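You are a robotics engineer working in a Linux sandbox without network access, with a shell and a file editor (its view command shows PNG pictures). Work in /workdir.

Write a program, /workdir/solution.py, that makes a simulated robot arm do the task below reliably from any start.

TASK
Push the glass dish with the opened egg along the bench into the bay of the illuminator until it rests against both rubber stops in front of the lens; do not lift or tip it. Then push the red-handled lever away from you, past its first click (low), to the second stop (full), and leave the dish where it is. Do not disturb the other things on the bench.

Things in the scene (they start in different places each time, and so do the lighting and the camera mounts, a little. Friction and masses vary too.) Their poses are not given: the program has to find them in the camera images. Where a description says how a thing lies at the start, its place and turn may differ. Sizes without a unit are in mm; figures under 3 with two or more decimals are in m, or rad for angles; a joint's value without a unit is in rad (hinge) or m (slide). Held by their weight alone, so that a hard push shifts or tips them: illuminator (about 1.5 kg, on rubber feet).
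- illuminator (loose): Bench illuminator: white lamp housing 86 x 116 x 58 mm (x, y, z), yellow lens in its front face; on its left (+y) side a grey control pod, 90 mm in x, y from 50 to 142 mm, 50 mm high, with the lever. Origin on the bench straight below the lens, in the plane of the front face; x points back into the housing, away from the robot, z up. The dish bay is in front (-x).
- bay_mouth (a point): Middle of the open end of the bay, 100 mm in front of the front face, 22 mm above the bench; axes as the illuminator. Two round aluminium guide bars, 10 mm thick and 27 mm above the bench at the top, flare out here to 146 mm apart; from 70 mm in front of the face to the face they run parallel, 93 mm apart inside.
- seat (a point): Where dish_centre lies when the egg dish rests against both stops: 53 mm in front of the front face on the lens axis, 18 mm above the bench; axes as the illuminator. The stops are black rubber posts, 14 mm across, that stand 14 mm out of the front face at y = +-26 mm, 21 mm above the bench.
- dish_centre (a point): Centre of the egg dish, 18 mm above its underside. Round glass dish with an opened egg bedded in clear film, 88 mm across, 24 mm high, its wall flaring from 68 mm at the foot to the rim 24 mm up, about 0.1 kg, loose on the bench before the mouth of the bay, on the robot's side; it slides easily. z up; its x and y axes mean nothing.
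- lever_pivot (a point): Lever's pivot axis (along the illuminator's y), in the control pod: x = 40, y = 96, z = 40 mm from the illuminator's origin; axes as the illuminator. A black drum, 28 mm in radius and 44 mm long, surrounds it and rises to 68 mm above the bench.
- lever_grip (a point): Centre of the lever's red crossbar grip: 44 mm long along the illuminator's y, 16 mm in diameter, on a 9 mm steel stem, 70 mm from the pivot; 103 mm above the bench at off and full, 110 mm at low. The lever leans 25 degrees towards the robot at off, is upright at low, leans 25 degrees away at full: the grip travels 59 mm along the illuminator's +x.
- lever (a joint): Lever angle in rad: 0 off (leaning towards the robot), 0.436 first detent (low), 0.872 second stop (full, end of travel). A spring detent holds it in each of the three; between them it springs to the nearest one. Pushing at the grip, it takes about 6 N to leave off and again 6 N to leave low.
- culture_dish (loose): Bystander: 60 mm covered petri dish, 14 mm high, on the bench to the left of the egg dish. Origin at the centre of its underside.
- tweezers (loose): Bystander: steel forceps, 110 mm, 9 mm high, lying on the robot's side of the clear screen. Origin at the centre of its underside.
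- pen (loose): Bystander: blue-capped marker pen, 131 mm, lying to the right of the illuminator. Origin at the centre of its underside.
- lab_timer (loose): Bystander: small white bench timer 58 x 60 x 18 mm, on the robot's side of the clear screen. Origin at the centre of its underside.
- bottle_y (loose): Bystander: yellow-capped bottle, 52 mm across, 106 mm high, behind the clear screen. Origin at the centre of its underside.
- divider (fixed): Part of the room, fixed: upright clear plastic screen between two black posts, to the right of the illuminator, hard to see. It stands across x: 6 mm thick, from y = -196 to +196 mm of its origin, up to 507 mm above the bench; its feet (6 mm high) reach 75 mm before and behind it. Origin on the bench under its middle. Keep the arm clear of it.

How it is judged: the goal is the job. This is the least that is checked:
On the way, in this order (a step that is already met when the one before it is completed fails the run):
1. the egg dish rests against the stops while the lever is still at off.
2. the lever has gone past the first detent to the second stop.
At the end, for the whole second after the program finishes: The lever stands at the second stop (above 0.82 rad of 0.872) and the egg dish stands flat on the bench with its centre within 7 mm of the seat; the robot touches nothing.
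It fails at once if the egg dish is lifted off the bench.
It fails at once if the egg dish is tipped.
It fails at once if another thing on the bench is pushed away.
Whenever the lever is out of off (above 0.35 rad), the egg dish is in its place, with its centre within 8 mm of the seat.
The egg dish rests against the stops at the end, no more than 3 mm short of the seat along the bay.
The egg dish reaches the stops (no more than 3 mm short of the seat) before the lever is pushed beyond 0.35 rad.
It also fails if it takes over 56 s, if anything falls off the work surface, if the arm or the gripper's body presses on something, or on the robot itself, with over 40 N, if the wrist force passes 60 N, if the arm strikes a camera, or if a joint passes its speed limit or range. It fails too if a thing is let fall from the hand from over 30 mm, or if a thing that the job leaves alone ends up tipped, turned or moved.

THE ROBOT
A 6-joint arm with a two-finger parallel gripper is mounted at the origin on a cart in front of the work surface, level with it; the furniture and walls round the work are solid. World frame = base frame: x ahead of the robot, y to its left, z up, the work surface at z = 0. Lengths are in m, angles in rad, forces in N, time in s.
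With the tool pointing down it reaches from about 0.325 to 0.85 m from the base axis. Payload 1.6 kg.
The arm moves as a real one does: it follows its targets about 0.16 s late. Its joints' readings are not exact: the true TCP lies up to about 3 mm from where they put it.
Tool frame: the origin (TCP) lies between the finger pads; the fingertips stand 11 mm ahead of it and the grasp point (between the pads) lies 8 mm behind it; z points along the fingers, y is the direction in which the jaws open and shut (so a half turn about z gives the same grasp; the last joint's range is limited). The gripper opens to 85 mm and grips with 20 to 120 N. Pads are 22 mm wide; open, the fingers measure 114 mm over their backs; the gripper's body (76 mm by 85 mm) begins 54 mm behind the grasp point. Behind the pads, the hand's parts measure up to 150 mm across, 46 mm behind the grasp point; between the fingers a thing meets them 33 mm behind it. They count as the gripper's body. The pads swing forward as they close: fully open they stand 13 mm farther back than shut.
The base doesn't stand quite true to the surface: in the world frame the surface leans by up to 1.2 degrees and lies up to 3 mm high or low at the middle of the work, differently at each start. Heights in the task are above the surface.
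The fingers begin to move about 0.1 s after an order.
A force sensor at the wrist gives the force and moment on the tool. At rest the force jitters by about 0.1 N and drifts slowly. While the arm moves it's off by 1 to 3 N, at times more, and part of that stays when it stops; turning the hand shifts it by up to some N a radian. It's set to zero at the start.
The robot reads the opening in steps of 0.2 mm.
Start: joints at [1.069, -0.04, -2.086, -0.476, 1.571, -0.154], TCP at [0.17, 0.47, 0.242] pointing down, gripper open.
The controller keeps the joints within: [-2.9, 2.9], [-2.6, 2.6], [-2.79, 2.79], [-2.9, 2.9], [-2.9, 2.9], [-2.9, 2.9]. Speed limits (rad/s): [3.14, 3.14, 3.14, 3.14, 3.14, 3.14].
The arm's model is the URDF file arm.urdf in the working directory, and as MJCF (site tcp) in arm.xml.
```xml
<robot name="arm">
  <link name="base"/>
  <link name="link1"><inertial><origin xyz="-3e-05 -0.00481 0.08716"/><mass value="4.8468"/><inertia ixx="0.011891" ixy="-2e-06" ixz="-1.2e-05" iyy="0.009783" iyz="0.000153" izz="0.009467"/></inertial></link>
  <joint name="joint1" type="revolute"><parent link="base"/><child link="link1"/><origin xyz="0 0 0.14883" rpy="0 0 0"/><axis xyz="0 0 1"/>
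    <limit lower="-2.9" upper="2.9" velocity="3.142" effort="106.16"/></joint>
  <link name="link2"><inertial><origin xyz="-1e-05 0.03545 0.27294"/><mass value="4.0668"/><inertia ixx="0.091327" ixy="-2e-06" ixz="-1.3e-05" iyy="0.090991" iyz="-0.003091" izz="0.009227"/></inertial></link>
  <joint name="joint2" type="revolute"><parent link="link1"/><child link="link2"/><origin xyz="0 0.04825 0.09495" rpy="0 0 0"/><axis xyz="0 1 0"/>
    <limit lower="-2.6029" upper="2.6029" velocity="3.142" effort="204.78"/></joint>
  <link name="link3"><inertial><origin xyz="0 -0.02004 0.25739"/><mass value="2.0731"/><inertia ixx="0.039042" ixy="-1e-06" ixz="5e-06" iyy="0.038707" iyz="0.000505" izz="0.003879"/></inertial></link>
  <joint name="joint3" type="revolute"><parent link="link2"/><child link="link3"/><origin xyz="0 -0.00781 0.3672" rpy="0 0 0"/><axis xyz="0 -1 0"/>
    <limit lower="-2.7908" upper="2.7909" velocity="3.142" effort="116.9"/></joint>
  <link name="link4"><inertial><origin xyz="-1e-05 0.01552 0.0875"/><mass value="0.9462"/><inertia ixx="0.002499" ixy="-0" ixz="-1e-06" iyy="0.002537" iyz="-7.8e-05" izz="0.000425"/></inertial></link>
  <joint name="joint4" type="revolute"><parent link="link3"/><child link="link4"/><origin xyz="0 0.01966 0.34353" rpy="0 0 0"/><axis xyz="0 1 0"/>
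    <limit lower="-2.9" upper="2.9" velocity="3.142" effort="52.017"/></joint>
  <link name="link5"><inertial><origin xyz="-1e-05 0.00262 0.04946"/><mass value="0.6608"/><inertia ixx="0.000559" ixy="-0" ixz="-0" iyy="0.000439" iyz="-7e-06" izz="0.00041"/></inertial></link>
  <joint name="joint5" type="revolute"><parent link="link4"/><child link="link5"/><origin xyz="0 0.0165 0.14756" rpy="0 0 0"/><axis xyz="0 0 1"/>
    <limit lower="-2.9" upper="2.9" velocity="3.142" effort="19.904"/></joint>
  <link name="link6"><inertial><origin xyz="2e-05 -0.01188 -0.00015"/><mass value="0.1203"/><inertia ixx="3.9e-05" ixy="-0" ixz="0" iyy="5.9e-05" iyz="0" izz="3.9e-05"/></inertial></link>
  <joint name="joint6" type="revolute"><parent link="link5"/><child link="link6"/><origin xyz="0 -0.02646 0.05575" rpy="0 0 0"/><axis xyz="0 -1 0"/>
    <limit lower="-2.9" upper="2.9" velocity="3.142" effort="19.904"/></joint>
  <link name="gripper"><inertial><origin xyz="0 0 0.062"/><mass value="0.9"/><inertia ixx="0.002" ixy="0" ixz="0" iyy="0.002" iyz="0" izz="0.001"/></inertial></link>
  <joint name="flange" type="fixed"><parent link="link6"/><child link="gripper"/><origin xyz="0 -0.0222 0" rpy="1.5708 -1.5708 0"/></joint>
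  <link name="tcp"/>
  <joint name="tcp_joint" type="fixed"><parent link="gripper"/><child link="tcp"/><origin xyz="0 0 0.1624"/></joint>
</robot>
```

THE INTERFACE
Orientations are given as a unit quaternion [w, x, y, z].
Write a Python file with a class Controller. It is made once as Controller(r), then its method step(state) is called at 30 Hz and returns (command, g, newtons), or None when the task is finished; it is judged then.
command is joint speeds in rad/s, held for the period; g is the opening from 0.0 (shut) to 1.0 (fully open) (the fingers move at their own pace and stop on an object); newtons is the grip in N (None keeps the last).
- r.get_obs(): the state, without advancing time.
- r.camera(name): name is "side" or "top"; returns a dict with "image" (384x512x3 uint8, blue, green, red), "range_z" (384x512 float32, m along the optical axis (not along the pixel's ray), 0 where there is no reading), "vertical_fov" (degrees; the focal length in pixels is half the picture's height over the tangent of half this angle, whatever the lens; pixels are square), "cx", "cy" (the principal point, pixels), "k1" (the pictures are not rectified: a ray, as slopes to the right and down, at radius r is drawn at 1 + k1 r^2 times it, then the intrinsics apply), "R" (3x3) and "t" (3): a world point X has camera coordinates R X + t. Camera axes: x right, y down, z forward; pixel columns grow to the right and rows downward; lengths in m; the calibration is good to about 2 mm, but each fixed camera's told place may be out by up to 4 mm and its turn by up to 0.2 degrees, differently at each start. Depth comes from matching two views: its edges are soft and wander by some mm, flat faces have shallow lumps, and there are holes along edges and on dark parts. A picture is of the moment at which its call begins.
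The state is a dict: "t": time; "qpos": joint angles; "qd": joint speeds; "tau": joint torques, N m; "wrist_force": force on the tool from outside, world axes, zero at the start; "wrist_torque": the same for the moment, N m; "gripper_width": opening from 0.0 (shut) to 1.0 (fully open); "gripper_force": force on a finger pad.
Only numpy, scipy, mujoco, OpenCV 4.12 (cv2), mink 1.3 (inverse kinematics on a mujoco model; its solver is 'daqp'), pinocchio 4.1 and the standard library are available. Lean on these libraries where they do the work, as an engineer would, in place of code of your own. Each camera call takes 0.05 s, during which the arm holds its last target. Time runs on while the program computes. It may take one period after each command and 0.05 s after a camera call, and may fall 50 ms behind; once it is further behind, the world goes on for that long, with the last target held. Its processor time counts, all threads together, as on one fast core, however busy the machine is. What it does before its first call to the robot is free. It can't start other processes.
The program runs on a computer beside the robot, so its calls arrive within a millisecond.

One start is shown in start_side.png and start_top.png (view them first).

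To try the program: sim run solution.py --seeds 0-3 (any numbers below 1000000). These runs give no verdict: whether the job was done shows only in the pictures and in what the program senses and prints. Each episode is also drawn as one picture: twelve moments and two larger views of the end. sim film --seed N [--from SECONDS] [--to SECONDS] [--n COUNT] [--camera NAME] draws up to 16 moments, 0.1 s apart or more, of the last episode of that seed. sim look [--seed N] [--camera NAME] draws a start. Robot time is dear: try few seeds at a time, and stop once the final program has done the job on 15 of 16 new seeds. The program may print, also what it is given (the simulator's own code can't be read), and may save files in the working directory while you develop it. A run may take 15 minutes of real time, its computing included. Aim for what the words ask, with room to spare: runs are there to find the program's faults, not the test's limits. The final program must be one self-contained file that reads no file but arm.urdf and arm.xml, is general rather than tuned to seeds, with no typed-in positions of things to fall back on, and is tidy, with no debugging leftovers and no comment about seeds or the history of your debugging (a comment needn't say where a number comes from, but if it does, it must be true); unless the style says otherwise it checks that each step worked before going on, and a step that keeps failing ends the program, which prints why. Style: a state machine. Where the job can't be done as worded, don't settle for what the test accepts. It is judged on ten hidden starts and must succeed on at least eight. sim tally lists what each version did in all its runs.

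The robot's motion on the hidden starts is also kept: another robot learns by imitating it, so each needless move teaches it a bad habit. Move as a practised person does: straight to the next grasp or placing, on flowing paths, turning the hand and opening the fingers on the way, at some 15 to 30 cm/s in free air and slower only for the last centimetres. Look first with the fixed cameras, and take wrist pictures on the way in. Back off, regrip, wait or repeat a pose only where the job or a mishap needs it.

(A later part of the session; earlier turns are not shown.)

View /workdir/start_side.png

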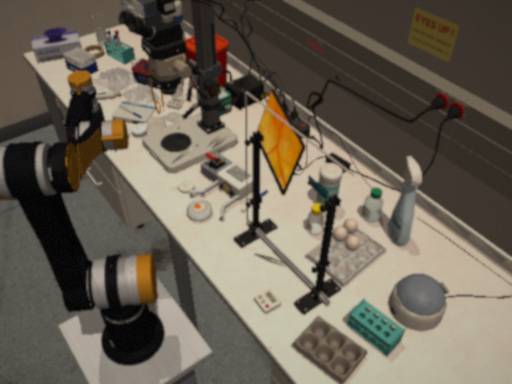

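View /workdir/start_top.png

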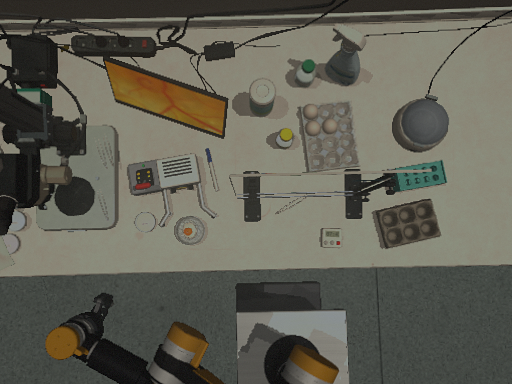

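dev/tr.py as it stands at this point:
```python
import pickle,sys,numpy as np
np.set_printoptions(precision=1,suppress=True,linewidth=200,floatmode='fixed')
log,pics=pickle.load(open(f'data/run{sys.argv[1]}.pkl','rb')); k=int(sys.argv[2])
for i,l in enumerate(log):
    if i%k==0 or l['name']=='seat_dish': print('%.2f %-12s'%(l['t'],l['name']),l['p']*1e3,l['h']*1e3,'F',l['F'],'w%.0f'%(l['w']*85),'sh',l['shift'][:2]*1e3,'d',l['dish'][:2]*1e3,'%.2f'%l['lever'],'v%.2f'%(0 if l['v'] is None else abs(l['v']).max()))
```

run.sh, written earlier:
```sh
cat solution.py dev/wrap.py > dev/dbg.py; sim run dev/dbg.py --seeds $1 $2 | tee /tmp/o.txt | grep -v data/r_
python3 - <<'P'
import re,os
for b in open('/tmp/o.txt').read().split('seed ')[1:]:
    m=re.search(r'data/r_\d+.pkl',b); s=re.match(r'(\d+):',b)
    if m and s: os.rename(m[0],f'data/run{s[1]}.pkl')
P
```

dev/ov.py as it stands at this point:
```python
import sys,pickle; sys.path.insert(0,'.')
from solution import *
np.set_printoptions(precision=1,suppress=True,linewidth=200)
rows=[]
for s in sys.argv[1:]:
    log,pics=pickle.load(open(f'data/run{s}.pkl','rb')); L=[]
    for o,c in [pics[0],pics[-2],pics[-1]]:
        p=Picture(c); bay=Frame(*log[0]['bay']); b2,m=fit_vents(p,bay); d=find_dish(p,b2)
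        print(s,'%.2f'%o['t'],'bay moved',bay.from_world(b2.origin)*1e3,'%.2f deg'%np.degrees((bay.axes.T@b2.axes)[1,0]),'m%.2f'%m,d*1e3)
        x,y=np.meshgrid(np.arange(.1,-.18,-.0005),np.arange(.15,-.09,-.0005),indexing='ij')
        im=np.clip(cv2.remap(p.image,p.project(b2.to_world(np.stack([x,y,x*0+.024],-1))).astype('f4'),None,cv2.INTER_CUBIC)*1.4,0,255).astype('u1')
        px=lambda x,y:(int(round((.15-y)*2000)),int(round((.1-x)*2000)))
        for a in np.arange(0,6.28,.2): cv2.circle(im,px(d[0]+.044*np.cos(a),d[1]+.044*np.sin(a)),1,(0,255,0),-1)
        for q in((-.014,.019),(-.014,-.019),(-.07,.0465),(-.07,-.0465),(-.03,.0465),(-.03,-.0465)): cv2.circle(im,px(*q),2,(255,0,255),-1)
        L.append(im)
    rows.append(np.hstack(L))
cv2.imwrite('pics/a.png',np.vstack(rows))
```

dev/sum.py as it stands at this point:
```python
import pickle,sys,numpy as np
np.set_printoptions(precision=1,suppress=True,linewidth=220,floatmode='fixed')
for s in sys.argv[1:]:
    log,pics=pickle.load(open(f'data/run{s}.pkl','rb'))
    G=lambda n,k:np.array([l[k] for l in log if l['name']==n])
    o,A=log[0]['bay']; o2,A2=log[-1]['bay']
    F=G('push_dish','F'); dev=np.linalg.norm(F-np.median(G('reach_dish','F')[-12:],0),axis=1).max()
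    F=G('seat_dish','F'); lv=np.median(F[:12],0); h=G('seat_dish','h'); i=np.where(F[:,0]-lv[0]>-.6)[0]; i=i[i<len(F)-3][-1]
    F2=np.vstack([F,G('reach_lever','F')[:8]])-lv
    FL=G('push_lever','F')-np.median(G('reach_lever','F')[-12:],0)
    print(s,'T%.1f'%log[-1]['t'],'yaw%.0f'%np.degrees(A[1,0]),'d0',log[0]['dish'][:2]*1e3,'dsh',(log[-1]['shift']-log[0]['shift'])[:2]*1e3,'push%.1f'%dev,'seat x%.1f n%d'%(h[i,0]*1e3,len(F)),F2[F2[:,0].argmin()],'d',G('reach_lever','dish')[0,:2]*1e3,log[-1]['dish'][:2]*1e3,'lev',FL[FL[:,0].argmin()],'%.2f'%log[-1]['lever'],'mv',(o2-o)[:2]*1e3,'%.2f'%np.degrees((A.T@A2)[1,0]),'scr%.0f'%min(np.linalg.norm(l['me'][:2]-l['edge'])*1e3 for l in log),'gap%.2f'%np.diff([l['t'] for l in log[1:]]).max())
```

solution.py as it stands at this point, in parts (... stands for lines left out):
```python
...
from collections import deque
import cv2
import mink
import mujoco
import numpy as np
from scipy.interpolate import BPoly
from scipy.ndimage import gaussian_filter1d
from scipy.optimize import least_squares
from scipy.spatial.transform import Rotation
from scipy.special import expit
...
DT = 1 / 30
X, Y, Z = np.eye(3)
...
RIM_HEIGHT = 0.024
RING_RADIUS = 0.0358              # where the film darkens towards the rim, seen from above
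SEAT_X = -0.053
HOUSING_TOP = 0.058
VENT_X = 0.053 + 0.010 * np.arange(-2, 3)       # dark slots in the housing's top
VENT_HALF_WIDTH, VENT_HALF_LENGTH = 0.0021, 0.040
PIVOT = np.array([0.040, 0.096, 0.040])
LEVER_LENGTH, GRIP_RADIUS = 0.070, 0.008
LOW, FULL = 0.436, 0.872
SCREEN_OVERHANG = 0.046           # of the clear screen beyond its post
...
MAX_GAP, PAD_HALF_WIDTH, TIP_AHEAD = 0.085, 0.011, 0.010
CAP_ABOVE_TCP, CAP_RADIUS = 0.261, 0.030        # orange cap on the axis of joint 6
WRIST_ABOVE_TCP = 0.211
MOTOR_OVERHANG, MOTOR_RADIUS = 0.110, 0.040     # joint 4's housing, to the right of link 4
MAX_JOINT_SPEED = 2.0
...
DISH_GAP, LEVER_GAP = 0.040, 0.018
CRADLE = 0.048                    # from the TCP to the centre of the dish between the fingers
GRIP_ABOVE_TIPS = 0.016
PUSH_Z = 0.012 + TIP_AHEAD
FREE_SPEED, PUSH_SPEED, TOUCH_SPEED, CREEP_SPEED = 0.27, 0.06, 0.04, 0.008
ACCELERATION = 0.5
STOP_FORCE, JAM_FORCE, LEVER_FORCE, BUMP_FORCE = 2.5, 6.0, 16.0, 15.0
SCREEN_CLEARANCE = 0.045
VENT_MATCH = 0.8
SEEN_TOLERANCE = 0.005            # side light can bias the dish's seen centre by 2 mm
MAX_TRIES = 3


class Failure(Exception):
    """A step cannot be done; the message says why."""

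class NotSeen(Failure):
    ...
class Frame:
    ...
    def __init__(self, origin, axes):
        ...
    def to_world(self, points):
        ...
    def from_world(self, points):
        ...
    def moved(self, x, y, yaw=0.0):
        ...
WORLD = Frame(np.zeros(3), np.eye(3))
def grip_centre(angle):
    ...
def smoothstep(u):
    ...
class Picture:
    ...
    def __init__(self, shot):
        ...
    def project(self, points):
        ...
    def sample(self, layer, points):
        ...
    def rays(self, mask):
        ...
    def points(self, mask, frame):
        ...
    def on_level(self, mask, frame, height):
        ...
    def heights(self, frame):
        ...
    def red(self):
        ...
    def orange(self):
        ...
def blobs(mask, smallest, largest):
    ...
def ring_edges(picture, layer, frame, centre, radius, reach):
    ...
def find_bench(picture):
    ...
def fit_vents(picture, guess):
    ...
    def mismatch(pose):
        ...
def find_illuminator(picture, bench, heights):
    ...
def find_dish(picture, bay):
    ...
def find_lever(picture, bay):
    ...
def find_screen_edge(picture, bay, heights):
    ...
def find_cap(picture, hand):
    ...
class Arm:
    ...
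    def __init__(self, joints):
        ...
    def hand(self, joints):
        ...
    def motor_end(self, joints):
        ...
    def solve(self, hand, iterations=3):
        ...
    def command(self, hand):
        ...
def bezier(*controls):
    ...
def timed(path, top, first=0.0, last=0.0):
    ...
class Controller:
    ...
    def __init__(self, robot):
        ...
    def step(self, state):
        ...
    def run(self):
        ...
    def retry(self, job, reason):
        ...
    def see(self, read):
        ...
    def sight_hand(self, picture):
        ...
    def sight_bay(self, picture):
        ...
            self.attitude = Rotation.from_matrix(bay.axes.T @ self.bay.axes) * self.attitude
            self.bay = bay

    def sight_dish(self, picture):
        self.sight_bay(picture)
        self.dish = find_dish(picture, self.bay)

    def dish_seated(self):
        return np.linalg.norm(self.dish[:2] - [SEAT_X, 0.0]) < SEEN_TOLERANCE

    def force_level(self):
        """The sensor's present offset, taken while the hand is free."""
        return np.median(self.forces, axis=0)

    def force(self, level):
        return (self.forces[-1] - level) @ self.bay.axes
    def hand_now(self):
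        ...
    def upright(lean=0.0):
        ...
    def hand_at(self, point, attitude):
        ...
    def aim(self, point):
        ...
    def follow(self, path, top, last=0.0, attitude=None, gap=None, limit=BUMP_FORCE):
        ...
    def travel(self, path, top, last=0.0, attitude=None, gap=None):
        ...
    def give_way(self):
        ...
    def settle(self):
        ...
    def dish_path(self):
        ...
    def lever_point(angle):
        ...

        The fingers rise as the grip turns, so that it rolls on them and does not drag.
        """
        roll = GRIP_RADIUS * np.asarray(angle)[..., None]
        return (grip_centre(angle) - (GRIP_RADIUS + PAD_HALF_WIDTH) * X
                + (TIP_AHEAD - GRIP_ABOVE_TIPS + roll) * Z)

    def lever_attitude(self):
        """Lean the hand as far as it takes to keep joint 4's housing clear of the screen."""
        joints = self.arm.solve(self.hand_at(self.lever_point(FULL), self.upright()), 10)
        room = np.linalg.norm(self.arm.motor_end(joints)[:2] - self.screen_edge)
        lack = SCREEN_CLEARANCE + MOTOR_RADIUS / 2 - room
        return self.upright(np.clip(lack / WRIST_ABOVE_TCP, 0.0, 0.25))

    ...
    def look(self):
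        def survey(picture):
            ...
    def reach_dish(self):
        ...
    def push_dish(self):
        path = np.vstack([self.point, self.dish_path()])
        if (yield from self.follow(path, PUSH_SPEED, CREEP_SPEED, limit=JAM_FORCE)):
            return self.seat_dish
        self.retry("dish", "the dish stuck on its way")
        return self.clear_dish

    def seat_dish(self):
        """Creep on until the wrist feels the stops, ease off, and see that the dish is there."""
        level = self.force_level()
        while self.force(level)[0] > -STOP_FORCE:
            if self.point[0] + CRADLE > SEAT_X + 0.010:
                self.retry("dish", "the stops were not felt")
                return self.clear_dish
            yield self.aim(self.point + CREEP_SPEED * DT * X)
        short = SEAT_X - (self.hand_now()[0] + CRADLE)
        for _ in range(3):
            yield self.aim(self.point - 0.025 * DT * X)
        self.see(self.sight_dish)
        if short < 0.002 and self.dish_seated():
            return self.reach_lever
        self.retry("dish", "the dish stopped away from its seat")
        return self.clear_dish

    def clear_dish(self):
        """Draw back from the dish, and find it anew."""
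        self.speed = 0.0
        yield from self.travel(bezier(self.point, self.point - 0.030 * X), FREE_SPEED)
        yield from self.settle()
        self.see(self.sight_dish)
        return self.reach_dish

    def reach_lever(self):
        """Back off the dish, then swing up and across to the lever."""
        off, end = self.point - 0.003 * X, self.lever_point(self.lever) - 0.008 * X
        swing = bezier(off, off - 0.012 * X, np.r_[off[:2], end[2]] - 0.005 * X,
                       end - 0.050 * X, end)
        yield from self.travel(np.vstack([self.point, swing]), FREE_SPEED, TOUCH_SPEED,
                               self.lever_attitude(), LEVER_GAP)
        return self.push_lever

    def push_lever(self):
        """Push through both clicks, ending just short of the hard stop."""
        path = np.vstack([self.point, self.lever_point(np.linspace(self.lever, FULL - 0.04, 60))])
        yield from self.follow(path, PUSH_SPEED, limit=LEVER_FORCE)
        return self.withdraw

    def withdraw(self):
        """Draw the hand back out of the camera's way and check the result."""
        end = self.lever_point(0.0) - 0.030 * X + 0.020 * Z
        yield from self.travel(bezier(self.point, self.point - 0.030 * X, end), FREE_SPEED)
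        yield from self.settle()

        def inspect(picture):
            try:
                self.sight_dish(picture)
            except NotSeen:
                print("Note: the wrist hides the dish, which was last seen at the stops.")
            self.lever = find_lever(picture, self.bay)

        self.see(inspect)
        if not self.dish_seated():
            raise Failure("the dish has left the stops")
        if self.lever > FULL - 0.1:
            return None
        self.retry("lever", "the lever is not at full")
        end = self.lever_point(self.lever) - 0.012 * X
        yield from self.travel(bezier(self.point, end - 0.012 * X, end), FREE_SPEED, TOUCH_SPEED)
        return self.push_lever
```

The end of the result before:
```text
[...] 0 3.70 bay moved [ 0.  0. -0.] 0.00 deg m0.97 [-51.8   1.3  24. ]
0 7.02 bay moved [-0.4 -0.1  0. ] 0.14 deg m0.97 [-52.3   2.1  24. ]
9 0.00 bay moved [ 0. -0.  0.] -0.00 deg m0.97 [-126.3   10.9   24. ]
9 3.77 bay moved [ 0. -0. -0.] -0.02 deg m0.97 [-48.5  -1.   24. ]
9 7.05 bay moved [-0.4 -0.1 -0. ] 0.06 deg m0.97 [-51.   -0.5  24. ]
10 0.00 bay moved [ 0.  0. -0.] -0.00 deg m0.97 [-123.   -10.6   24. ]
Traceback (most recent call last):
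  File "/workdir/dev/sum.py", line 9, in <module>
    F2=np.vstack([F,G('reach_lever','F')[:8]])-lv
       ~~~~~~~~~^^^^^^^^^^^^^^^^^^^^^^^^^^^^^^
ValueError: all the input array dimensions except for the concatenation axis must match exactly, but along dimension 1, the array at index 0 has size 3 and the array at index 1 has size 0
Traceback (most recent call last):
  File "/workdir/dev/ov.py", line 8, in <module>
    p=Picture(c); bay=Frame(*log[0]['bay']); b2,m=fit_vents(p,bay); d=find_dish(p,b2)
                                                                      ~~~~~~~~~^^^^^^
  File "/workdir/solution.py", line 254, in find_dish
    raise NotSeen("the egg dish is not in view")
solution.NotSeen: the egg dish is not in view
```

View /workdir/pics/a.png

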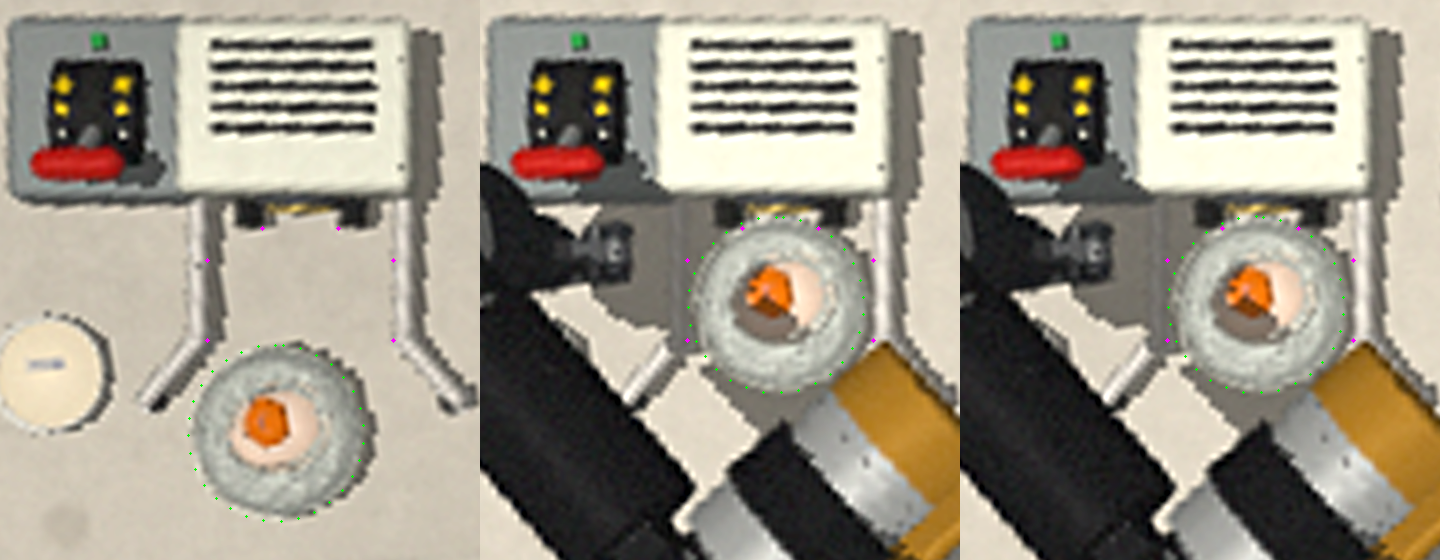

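```bash
cd /workdir; python3 - <<'E'
s=open('dev/ov.py').read()
s=s.replace("; d=find_dish(p,b2)","\n        try: d=find_dish(p,b2)\n        except NotSeen: d=np.ones(3)")
open('dev/ov.py','w').write(s)
E
python3 dev/ov.py 0 9 10
```

View /workdir/pics/a.png

```text
0 0.00 bay moved [-0.  0. -0.] 0.00 deg m0.97 [-116.5   12.3   24. ]
0 3.70 bay moved [ 0.  0. -0.] 0.00 deg m0.97 [-51.8   1.3  24. ]
0 7.02 bay moved [-0.4 -0.1  0. ] 0.14 deg m0.97 [-52.3   2.1  24. ]
9 0.00 bay moved [ 0. -0.  0.] -0.00 deg m0.97 [-126.3   10.9   24. ]
9 3.77 bay moved [ 0. -0. -0.] -0.02 deg m0.97 [-48.5  -1.   24. ]
9 7.05 bay moved [-0.4 -0.1 -0. ] 0.06 deg m0.97 [-51.   -0.5  24. ]
10 0.00 bay moved [ 0.  0. -0.] -0.00 deg m0.97 [-123.   -10.6   24. ]
10 4.11 bay moved [ 0.  0. -0.] 0.00 deg m0.97 [1000. 1000. 1000.]
10 4.16 bay moved [ 0. -0. -0.] 0.01 deg m0.97 [1000. 1000. 1000.]
```

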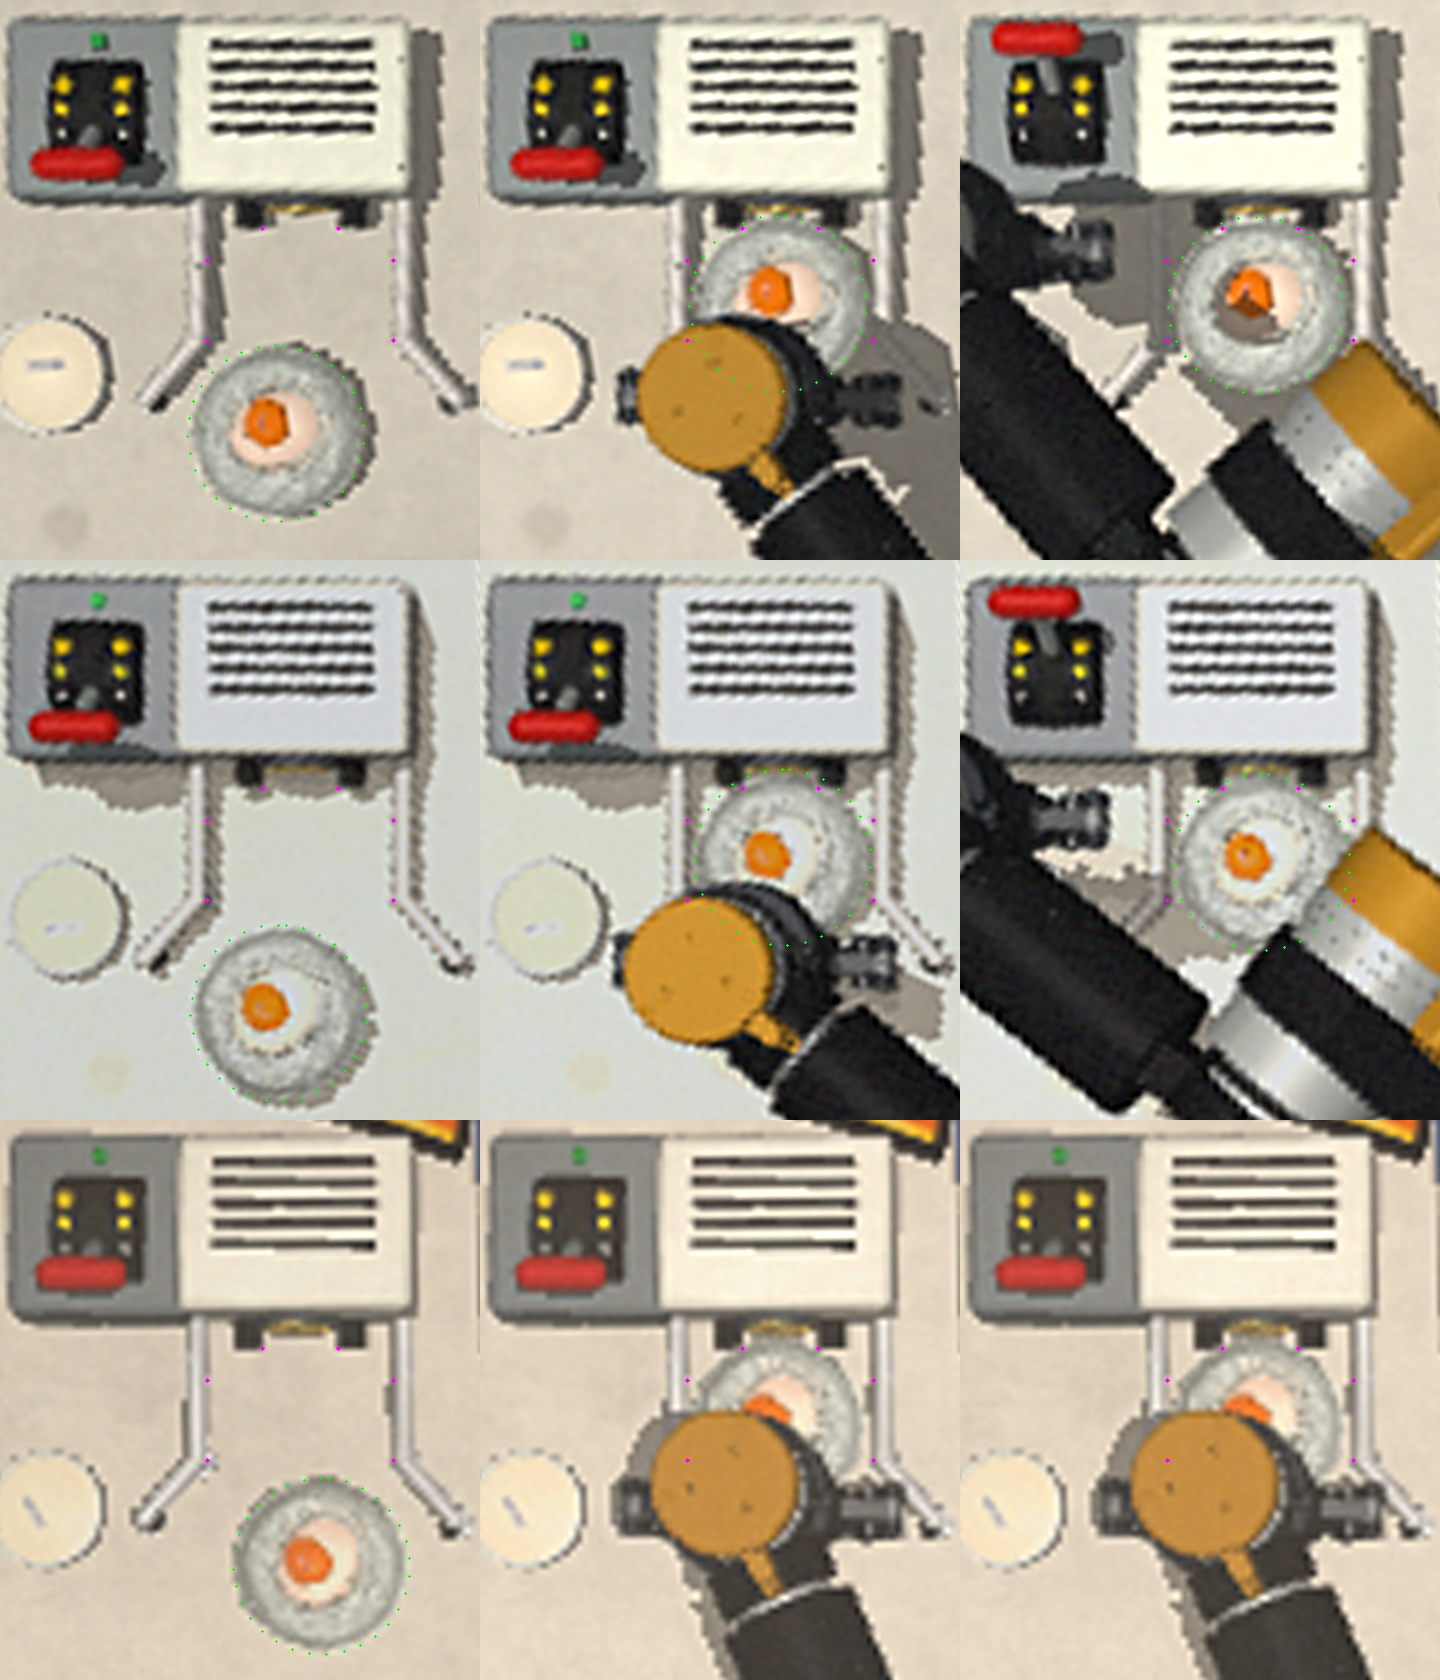

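```bash
cd /workdir; python3 dev/tr.py 10 1 | tail -22 | cut -c1-95; python3 - <<'E'
s=open('solution.py').read()
def rep(a,b):
    global s
    assert s.count(a)==1,a; s=s.replace(a,b)
def between(a,b,new):
    global s
    i=s.index(a); j=s.index(b,i) if b else len(s); s=s[:i]+new+s[j:]
between('    def seat_dish',None,'''    def seat_dish(self):
        """Creep on until the wrist feels the stops where the seated dish should meet them."""
        level = self.force_level()
        while self.force(level)[0] > -STOP_FORCE:
            if self.point[0] + CRADLE > SEAT_X + 0.008:
                self.retry("dish", "the stops were not felt")
                return self.clear_dish
            yield self.aim(self.point + CREEP_SPEED * DT * X)
        if self.hand_now()[0] + CRADLE < SEAT_X - FELT_TOLERANCE:
            self.retry("dish", "the dish stopped short of its seat")
            return self.clear_dish
        return self.reach_lever

    def clear_dish(self):
        """Draw back until the camera sees the whole dish, and find it anew."""
        self.speed = 0.0
        yield from self.travel(bezier(self.point, self.point - 0.045 * X), FREE_SPEED)
        yield from self.settle()
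        self.see(self.sight_dish)
        return self.reach_dish

    def reach_lever(self):
        """Back off the dish, then swing up and across onto the lever's arc."""
        off = self.point - 0.005 * X
        end, behind = self.lever_entry()
        swing = bezier(off, off - 0.012 * X, np.r_[off[:2], end[2]] - 0.005 * X, behind, end)
        self.speed = 0.0
        yield from self.travel(np.vstack([self.point, swing]), FREE_SPEED, PUSH_SPEED,
                               self.lever_attitude(), LEVER_GAP)
        return self.push_lever

    def push_lever(self):
        """Push through both clicks; the last detent draws the lever onto its stop."""
        arc = self.lever_point(np.linspace(self.lever - LEVER_LEAD, FULL - 0.04, 80))
        yield from self.follow(arc, PUSH_SPEED, limit=LEVER_FORCE)
        return self.withdraw

    def withdraw(self):
        """Draw the hand back out of the camera's way and check the result."""
        end = self.lever_point(0.0) - 0.050 * X + 0.020 * Z
        yield from self.travel(bezier(self.point, self.point - 0.030 * X, end), FREE_SPEED)
        yield from self.settle()

        def inspect(picture):
            self.sight_dish(picture)
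            self.lever = find_lever(picture, self.bay)

        self.see(inspect)
        if np.linalg.norm(self.dish[:2] - [SEAT_X, 0.0]) > SEEN_TOLERANCE:
            raise Failure("the dish is not at the stops")
        if self.lever > FULL - 0.1:
            return None
        self.retry("lever", "the lever is not at full")
        end, behind = self.lever_entry()
        yield from self.travel(bezier(self.point, behind, end), FREE_SPEED, PUSH_SPEED)
        return self.push_lever
''')
between('    def dish_seated','    def force_level','')
rep('''    def lever_attitude(self):''','''    def lever_entry(self):
        """Where the TCP joins the lever's arc, a little behind the grip, and a point to come from."""
        end = self.lever_point(self.lever - LEVER_LEAD)
        return end, end - 0.035 * X - 0.012 * Z * (self.lever < LOW / 2)

    def lever_attitude(self):''')
rep('PUSH_Z = ','LEVER_LEAD = 0.10                 # of arc that the fingers run before they meet the grip\nPUSH_Z = ')
rep('SEEN_TOLERANCE = ','FELT_TOLERANCE = 0.002\nSEEN_TOLERANCE = ')
open('solution.py','w').write(s)
E
sed -i "s/G('reach_lever','dish')\[0,:2\]\*1e3,//" dev/sum.py
sed -i 's/\[pics\[0\],pics\[-2\],pics\[-1\]\]/[pics[-1]]/; s/rows.append(np.hstack(L))/rows+=L/; s/^cv2.imwrite.*/rows+=[rows[0]*0]*(-len(rows)%4); cv2.imwrite("pics\/a.png",np.vstack([np.hstack(rows[k:k+4]) for k in range(0,len(rows),4)]))/' dev/ov.py
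bash dev/run.sh 10,11,12,7|grep -v drawn; python3 dev/sum.py 10 11 12 7;  python3 dev/ov.py 10 11 12 7
```

View /workdir/pics/a.png

```text
3.36 push_dish    [-105.6   -0.0   22.0] [-115.1   -0.8   22.5] F [ 0.6  0.7 -0.6] w40 sh [-1.2
3.39 push_dish    [-104.6   -0.0   22.0] [-113.1   -0.7   22.5] F [0.4 1.0 0.0] w40 sh [-1.2  0
3.42 push_dish    [-104.0    0.0   22.0] [-111.1   -0.7   22.5] F [0.2 1.3 0.5] w40 sh [-1.2  0
3.46 seat_dish    [-103.7    0.0   22.0] [-109.2   -0.7   22.5] F [1.2 0.9 0.0] w40 sh [-1.2  0
3.49 seat_dish    [-103.5    0.0   22.0] [-107.5   -0.7   22.5] F [ 0.7  0.8 -0.1] w40 sh [-1.2
3.52 seat_dish    [-103.2    0.0   22.0] [-106.1   -0.7   22.6] F [ 0.9  0.9 -0.2] w40 sh [-1.2
3.56 seat_dish    [-102.9    0.0   22.0] [-105.0   -0.7   22.6] F [ 1.2  0.9 -0.7] w40 sh [-1.2
3.59 seat_dish    [-102.7    0.0   22.0] [-104.2   -0.7   22.5] F [ 0.7  1.2 -0.0] w40 sh [-1.2
3.62 seat_dish    [-102.4    0.0   22.0] [-103.6   -0.7   22.5] F [0.8 1.4 0.3] w40 sh [-1.2  0
3.66 seat_dish    [-102.1    0.0   22.0] [-103.1   -0.7   22.5] F [0.8 0.8 0.5] w40 sh [-1.2  0
3.69 seat_dish    [-101.9    0.0   22.0] [-102.7   -0.7   22.5] F [0.8 0.9 0.8] w40 sh [-1.2  0
3.73 seat_dish    [-101.6    0.0   22.0] [-102.3   -0.7   22.5] F [0.7 0.8 0.9] w40 sh [-1.2  0
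3.76 seat_dish    [-101.3    0.0   22.0] [-102.0   -0.7   22.5] F [1.2 0.7 1.2] w40 sh [-1.2  0
3.79 seat_dish    [-101.1    0.0   22.0] [-101.7   -0.7   22.5] F [0.3 0.8 0.8] w40 sh [-1.2  0
3.83 seat_dish    [-100.8    0.0   22.0] [-101.4   -0.7   22.5] F [0.1 0.9 1.3] w40 sh [-1.2  0
3.86 seat_dish    [-100.5    0.0   22.0] [-101.2   -0.7   22.4] F [-0.6  0.3  1.3] w40 sh [-1.2
3.89 seat_dish    [-100.3    0.0   22.0] [-101.0   -0.6   22.4] F [-1.1  0.7  1.5] w40 sh [-1.2
3.92 seat_dish    [-100.0    0.0   22.0] [-100.8   -0.6   22.4] F [-2.0  0.5  1.9] w40 sh [-1.2
3.96 seat_dish    [-100.8    0.0   22.0] [-100.6   -0.6   22.3] F [-2.4  0.7  2.1] w40 sh [-1.2
3.99 seat_dish    [-101.7    0.0   22.0] [-100.4   -0.6   22.3] F [-3.5  0.6  2.7] w40 sh [-1.2
4.03 seat_dish    [-102.5    0.0   22.0] [-100.3   -0.6   22.3] F [-3.9  0.2  3.0] w40 sh [-1.2
4.06 end          [-102.5    0.0   22.0] [-100.3   -0.6   22.2] F [-4.1  0.1  2.8] w40 sh [-1.2
seed 10: ran (8.52 s)
  peaks (forces smoothed over 0.04 s; joint_speed as a share of its limit): {'wrist_N': 10.52, 'joint_speed': 0.32}
  printed:
    Done: the dish is at the stops and the lever at full.
seed 11: ran (8.68 s)
  peaks (forces smoothed over 0.04 s; joint_speed as a share of its limit): {'wrist_N': 12.42, 'joint_speed': 0.38}
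  printed:
    Stopped in withdraw: the dish is not at the stops.
seed 12: ran (8.48 s)
  peaks (forces smoothed over 0.04 s; joint_speed as a share of its limit): {'wrist_N': 11.99, 'joint_speed': 0.29}
  printed:
    Done: the dish is at the stops and the lever at full.
seed 7: ran (8.32 s)
  peaks (forces smoothed over 0.04 s; joint_speed as a share of its limit): {'wrist_N': 10.57, 'joint_speed': 0.32}
  printed:
    Done: the dish is at the stops and the lever at full.
4 run
10 T7.2 yaw-2 d0 [-123.0  -10.6] dsh [1.6 0.1] push2.5 seat x-101.4 n15 [-4.7 -0.7  3.0] d [-53.1   0.2] lev [-8.9 -3.5  3.9] 0.89 mv [-0.3 -0.1] 0.14 scr48 gap0.08
11 T7.3 yaw14 d0 [-128.3   12.8] dsh [2.5 0.0] push1.7 seat x-100.4 n22 [-4.8 -0.8  2.0] d [-48.6   2.5] lev [-10.2  -4.6   6.1] 0.90 mv [-0.4 -0.2] 0.23 scr63 gap0.08
12 T7.1 yaw-2 d0 [-125.3   -9.2] dsh [1.1 0.3] push2.2 seat x-101.4 n19 [-3.1 -0.8  1.5] d [-51.8  -0.4] lev [-10.2  -6.7   5.0] 0.89 mv [-0.5 -0.1] 0.23 scr62 gap0.08
7 T7.0 yaw-1 d0 [-119.0   -9.9] dsh [-0.0 -0.4] push4.3 seat x-101.9 n13 [-3.8 -0.9  1.2] d [-52.3   0.6] lev [-8.8 -4.0  5.5] 0.90 mv [-0.4 -0.5] 0.56 scr56 gap0.08
10 7.17 bay moved [-0.3 -0.1  0. ] 0.14 deg m0.97 [-53.1   0.2  24. ]
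11 7.33 bay moved [-0.4 -0.1  0. ] 0.23 deg m0.97 [-48.6   2.5  24. ]
12 7.13 bay moved [-0.4 -0.2  0. ] 0.23 deg m0.98 [-51.8  -0.4  24. ]
7 6.97 bay moved [-0.4 -0.5  0. ] 0.56 deg m0.96 [-52.3   0.6  24. ]
```

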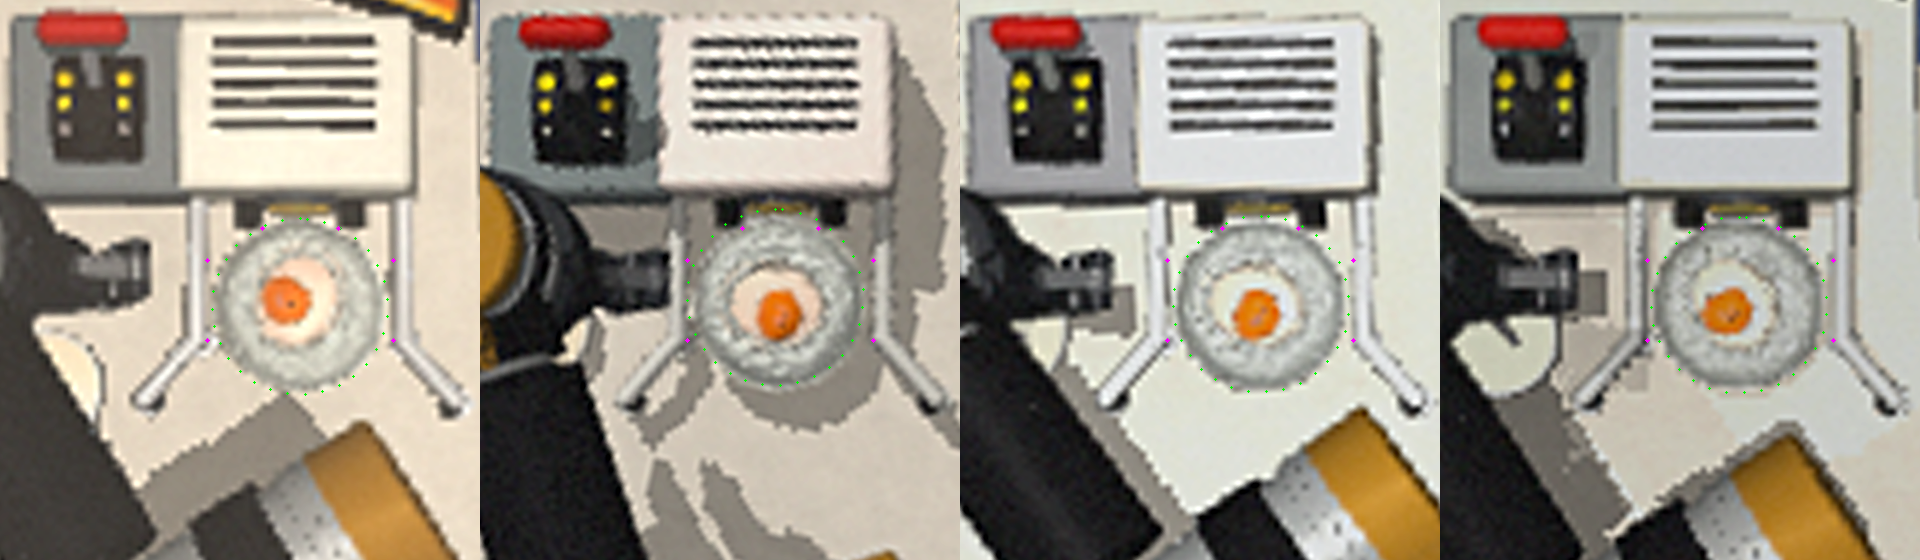

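```bash
cd /workdir; python3 dev/tr.py 7 1 | sed -n '44,112p' | cut -c1-92; python3 dev/tr.py 11 1 | grep -B6 seat_ | cut -c1-92 | head -22
```

```text
1.48 reach_dish   [-219.8   -7.2   60.1] [-244.5   20.0   96.4] F [ 0.3 -0.4  0.9] w40 sh [-
1.52 reach_dish   [-215.1  -10.4   53.9] [-239.7   15.2   90.4] F [ 1.0 -1.4  2.2] w40 sh [-
1.55 reach_dish   [-210.6  -12.9   48.0] [-234.8   10.5   84.3] F [ 0.2 -4.2  1.7] w40 sh [-
1.58 reach_dish   [-206.3  -14.8   42.6] [-229.9    5.9   78.0] F [-0.0 -4.3  1.6] w40 sh [-
1.62 reach_dish   [-201.9  -16.1   37.6] [-225.0    1.6   71.8] F [-1.5 -1.8  0.6] w40 sh [-
1.65 reach_dish   [-197.7  -16.7   33.2] [-220.5   -2.5   65.4] F [-3.1 -1.2  0.9] w40 sh [-
1.68 reach_dish   [-193.5  -16.7   29.6] [-216.1   -6.6   59.0] F [-0.6 -3.8 -0.2] w40 sh [-
1.72 reach_dish   [-189.4  -16.3   26.7] [-212.0   -9.5   53.1] F [-0.8 -2.9  1.0] w40 sh [-
1.75 reach_dish   [-185.6  -15.5   24.7] [-207.7  -11.7   47.7] F [ 0.6 -4.0  1.3] w40 sh [-
1.78 reach_dish   [-182.0  -14.6   23.3] [-203.4  -13.3   42.8] F [ 0.1 -5.2  0.3] w40 sh [-
1.82 reach_dish   [-178.9  -13.7   22.6] [-199.3  -14.3   38.4] F [-0.0 -3.6  1.1] w40 sh [-
1.85 reach_dish   [-176.3  -12.9   22.2] [-195.2  -14.9   34.7] F [-1.5 -3.7 -0.3] w40 sh [-
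1.88 reach_dish   [-174.3  -12.2   22.0] [-191.3  -15.0   31.7] F [-0.2 -1.9 -1.7] w40 sh [-
1.92 reach_dish   [-172.7  -11.7   22.0] [-187.5  -14.8   29.3] F [ 0.7 -1.6 -2.5] w40 sh [-
1.95 push_dish    [-171.2  -11.2   22.0] [-184.1  -14.3   27.5] F [ 1.2 -0.7 -2.2] w40 sh [-
2.03 push_dish    [-169.3  -10.6   22.0] [-176.8  -12.4   25.4] F [ 1.5 -1.8 -0.5] w40 sh [-
2.07 push_dish    [-167.4  -10.0   22.0] [-174.8  -11.7   25.0] F [ 0.5 -1.6 -0.2] w40 sh [-
2.10 push_dish    [-165.6   -9.4   22.0] [-173.3  -11.1   24.6] F [-0.6 -1.8 -0.2] w40 sh [-
2.13 push_dish    [-163.7   -8.8   22.0] [-171.8  -10.6   24.3] F [-0.2 -2.0 -0.7] w40 sh [-
2.17 push_dish    [-161.8   -8.2   22.0] [-170.3   -9.9   24.0] F [-0.3 -1.9 -1.3] w40 sh [-
2.20 push_dish    [-159.9   -7.6   22.0] [-168.7   -9.2   23.9] F [-0.8 -2.0 -0.9] w40 sh [-
2.23 push_dish    [-158.0   -7.1   22.0] [-167.2   -8.3   23.7] F [-1.5 -2.0  0.0] w40 sh [-
2.27 push_dish    [-156.1   -6.5   22.0] [-165.6   -7.4   23.6] F [-2.0 -1.7  0.5] w40 sh [-
2.30 push_dish    [-154.2   -6.0   22.0] [-164.1   -6.4   23.5] F [-0.9 -1.7  0.1] w40 sh [-
2.33 push_dish    [-152.3   -5.5   22.0] [-162.2   -5.6   23.5] F [-1.1 -1.1 -0.0] w40 sh [-
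2.37 push_dish    [-150.3   -5.0   22.0] [-160.3   -5.1   23.4] F [-0.8 -1.3  0.2] w40 sh [-
2.40 push_dish    [-148.4   -4.5   22.0] [-158.3   -4.6   23.4] F [-0.8 -1.2  0.6] w40 sh [-
2.43 push_dish    [-146.5   -4.1   22.0] [-156.4   -4.2   23.4] F [-1.3 -1.1  0.7] w40 sh [-
2.47 push_dish    [-144.6   -3.6   22.0] [-154.4   -3.7   23.3] F [-0.4 -1.4  0.9] w40 sh [-
2.50 push_dish    [-142.6   -3.2   22.0] [-152.4   -3.3   23.3] F [ 0.3 -1.4  0.2] w40 sh [-
2.53 push_dish    [-140.7   -2.8   22.0] [-150.4   -3.0   23.3] F [-0.8 -1.6  0.9] w40 sh [-
2.57 push_dish    [-138.8   -2.5   22.0] [-148.5   -2.6   23.3] F [-1.5 -2.0  1.1] w40 sh [-
2.60 push_dish    [-136.8   -2.1   22.0] [-146.5   -2.3   23.2] F [-1.1 -2.3  0.8] w40 sh [-
2.63 push_dish    [-134.8   -1.8   22.0] [-144.5   -1.9   23.2] F [-0.9 -2.2  0.7] w40 sh [-
2.67 push_dish    [-132.9   -1.5   22.0] [-142.5   -1.6   23.2] F [-1.3 -1.9  0.7] w40 sh [-
2.70 push_dish    [-130.9   -1.3   22.0] [-140.5   -1.2   23.2] F [ 0.1 -1.6  1.4] w40 sh [-
2.73 push_dish    [-129.0   -1.0   22.0] [-138.6   -0.9   23.2] F [ 0.8 -2.0  0.2] w40 sh [-
2.77 push_dish    [-127.0   -0.8   22.0] [-136.6   -0.6   23.2] F [ 0.1 -2.1  0.3] w40 sh [-
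2.80 push_dish    [-125.0   -0.6   22.0] [-134.6   -0.3   23.2] F [-1.0 -1.8  0.3] w40 sh [-
2.83 push_dish    [-123.1   -0.5   22.0] [-132.7   -0.1   23.2] F [-1.2 -1.8  0.2] w40 sh [-
2.87 push_dish    [-121.1   -0.3   22.0] [-130.7    0.2   23.2] F [-0.3 -1.4 -0.1] w40 sh [-
2.90 push_dish    [-119.1   -0.2   22.0] [-128.7    0.4   23.2] F [-1.6 -1.9 -0.3] w40 sh [-
2.93 push_dish    [-117.1   -0.2   22.0] [-126.7    0.6   23.2] F [-1.3 -2.0  0.1] w40 sh [-
2.97 push_dish    [-115.1   -0.1   22.0] [-124.8    0.8   23.2] F [-1.0 -2.4  0.1] w40 sh [-
3.00 push_dish    [-113.2   -0.1   22.0] [-122.8    0.9   23.2] F [-0.6 -2.7  0.4] w40 sh [-
3.03 push_dish    [-111.2   -0.0   22.0] [-120.8    1.1   23.2] F [-0.9 -1.8  0.3] w40 sh [-
3.07 push_dish    [-109.2   -0.0   22.0] [-118.8    1.2   23.2] F [-0.3 -2.1 -0.0] w40 sh [-
3.10 push_dish    [-107.2   -0.0   22.0] [-116.9    1.3   23.2] F [-0.5 -2.3 -1.0] w40 sh [-
3.13 push_dish    [-105.6   -0.0   22.0] [-114.9    1.3   23.2] F [-0.1 -2.3 -0.5] w40 sh [-
3.17 push_dish    [-104.5   -0.0   22.0] [-112.9    1.4   23.2] F [ 0.1 -2.0 -0.0] w40 sh [-
3.20 push_dish    [-104.0    0.0   22.0] [-110.9    1.4   23.2] F [-0.2 -2.7 -0.0] w40 sh [-
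3.23 seat_dish    [-103.7    0.0   22.0] [-109.0    1.4   23.2] F [-0.4 -2.3 -0.1] w40 sh [-
3.27 seat_dish    [-103.5    0.0   22.0] [-107.3    1.5   23.2] F [ 0.0 -2.3  0.2] w40 sh [-
3.30 seat_dish    [-103.2    0.0   22.0] [-105.9    1.4   23.2] F [-0.3 -2.3  0.1] w40 sh [-
3.33 seat_dish    [-102.9    0.0   22.0] [-104.8    1.4   23.2] F [-0.2 -1.6 -0.1] w40 sh [-
3.37 seat_dish    [-102.7    0.0   22.0] [-104.0    1.4   23.2] F [-0.4 -2.0  0.4] w40 sh [-
3.40 seat_dish    [-102.4    0.0   22.0] [-103.4    1.4   23.2] F [-0.8 -2.0  0.4] w40 sh [-
3.43 seat_dish    [-102.1    0.0   22.0] [-102.9    1.4   23.2] F [-0.8 -1.7  0.2] w40 sh [-
3.47 seat_dish    [-101.9    0.0   22.0] [-102.5    1.4   23.2] F [-0.8 -2.0 -0.0] w40 sh [-
3.50 seat_dish    [-101.6    0.0   22.0] [-102.2    1.4   23.2] F [-1.0 -1.8  0.0] w40 sh [-
3.53 seat_dish    [-101.3    0.0   22.0] [-101.9    1.4   23.1] F [-1.0 -1.9  0.5] w40 sh [-
3.57 seat_dish    [-101.1    0.0   22.0] [-101.6    1.4   23.1] F [-1.9 -1.5  0.3] w40 sh [-
3.60 seat_dish    [-100.8    0.0   22.0] [-101.4    1.4   23.1] F [-2.4 -1.8  0.3] w40 sh [-
3.63 seat_dish    [-100.5    0.0   22.0] [-101.2    1.4   23.0] F [-2.9 -2.0  0.5] w40 sh [-
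3.67 reach_lever  [-101.0    0.0   22.0] [-101.0    1.4   23.0] F [-3.5 -2.4  0.8] w40 sh [-
3.70 reach_lever  [-101.7    0.0   22.0] [-100.8    1.4   23.0] F [-4.1 -2.7  1.2] w40 sh [-
3.73 reach_lever  [-103.1    0.0   22.0] [-100.6    1.5   22.9] F [-4.6 -2.8  1.4] w40 sh [-
3.77 reach_lever  [-105.0    0.0   22.0] [-100.5    1.5   22.9] F [-4.5 -2.7  1.5] w40 sh [-
3.80 reach_lever  [-106.8    0.0   22.4] [-100.5    1.4   22.9] F [-4.4 -2.1  1.7] w40 sh [-
3.13 push_dish    [-111.2    0.0   22.0] [-121.6    1.4   22.5] F [-1.5  0.7  0.9] w40 sh [4
3.17 push_dish    [-109.2    0.0   22.0] [-119.7    1.3   22.5] F [-1.7  0.6  0.4] w40 sh [4
3.20 push_dish    [-107.2    0.0   22.0] [-117.7    1.2   22.5] F [-1.8  0.4  0.5] w40 sh [4
3.23 push_dish    [-105.6    0.0   22.0] [-115.7    1.1   22.5] F [-1.2 -0.3  0.3] w40 sh [4
3.27 push_dish    [-104.5    0.0   22.0] [-113.7    1.1   22.5] F [-0.7  0.6  0.1] w40 sh [4
3.30 push_dish    [-104.0    0.0   22.0] [-111.8    1.0   22.5] F [-1.3  0.6 -0.1] w40 sh [4
3.33 seat_dish    [-103.7    0.0   22.0] [-109.9    1.0   22.5] F [-0.3  0.6 -0.1] w40 sh [4
3.37 seat_dish    [-103.5    0.0   22.0] [-108.2    1.0   22.5] F [-0.9  1.7  0.2] w40 sh [4
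3.40 seat_dish    [-103.2    0.0   22.0] [-106.8    1.0   22.5] F [-0.7  1.1 -0.0] w40 sh [4
3.43 seat_dish    [-102.9    0.0   22.0] [-105.7    1.0   22.5] F [-0.1  0.6  0.6] w40 sh [4
3.47 seat_dish    [-102.7    0.0   22.0] [-104.9    1.0   22.5] F [-0.6  0.7  1.4] w40 sh [4
3.50 seat_dish    [-102.4    0.0   22.0] [-104.3    0.9   22.5] F [-0.9  0.8  1.0] w40 sh [4
3.53 seat_dish    [-102.1    0.0   22.0] [-103.8    0.9   22.5] F [-1.1  0.2  1.1] w40 sh [4
3.57 seat_dish    [-101.9    0.0   22.0] [-103.4    0.9   22.5] F [-1.1  0.5  0.9] w40 sh [4
3.60 seat_dish    [-101.6    0.0   22.0] [-103.0    0.9   22.5] F [-1.3  0.4  0.7] w40 sh [4
3.63 seat_dish    [-101.3    0.0   22.0] [-102.7    1.0   22.5] F [-1.0  1.0  0.6] w40 sh [4
3.67 seat_dish    [-101.1    0.0   22.0] [-102.4    1.0   22.5] F [-1.5  1.0  0.9] w40 sh [4
3.70 seat_dish    [-100.8    0.0   22.0] [-102.1    1.0   22.5] F [-1.5  1.1  0.7] w40 sh [4
3.73 seat_dish    [-100.5    0.0   22.0] [-101.8    1.0   22.5] F [-1.3  1.0  0.6] w40 sh [4
3.77 seat_dish    [-100.3    0.0   22.0] [-101.5    1.0   22.5] F [-1.2  0.9  0.5] w40 sh [4
3.80 seat_dish    [-100.0    0.0   22.0] [-101.2    1.0   22.5] F [-1.2  0.7  0.0] w40 sh [4
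3.83 seat_dish    [-99.7   0.0  22.0] [-100.9    1.0   22.5] F [-0.8  0.7  0.2] w40 sh [4.9
```

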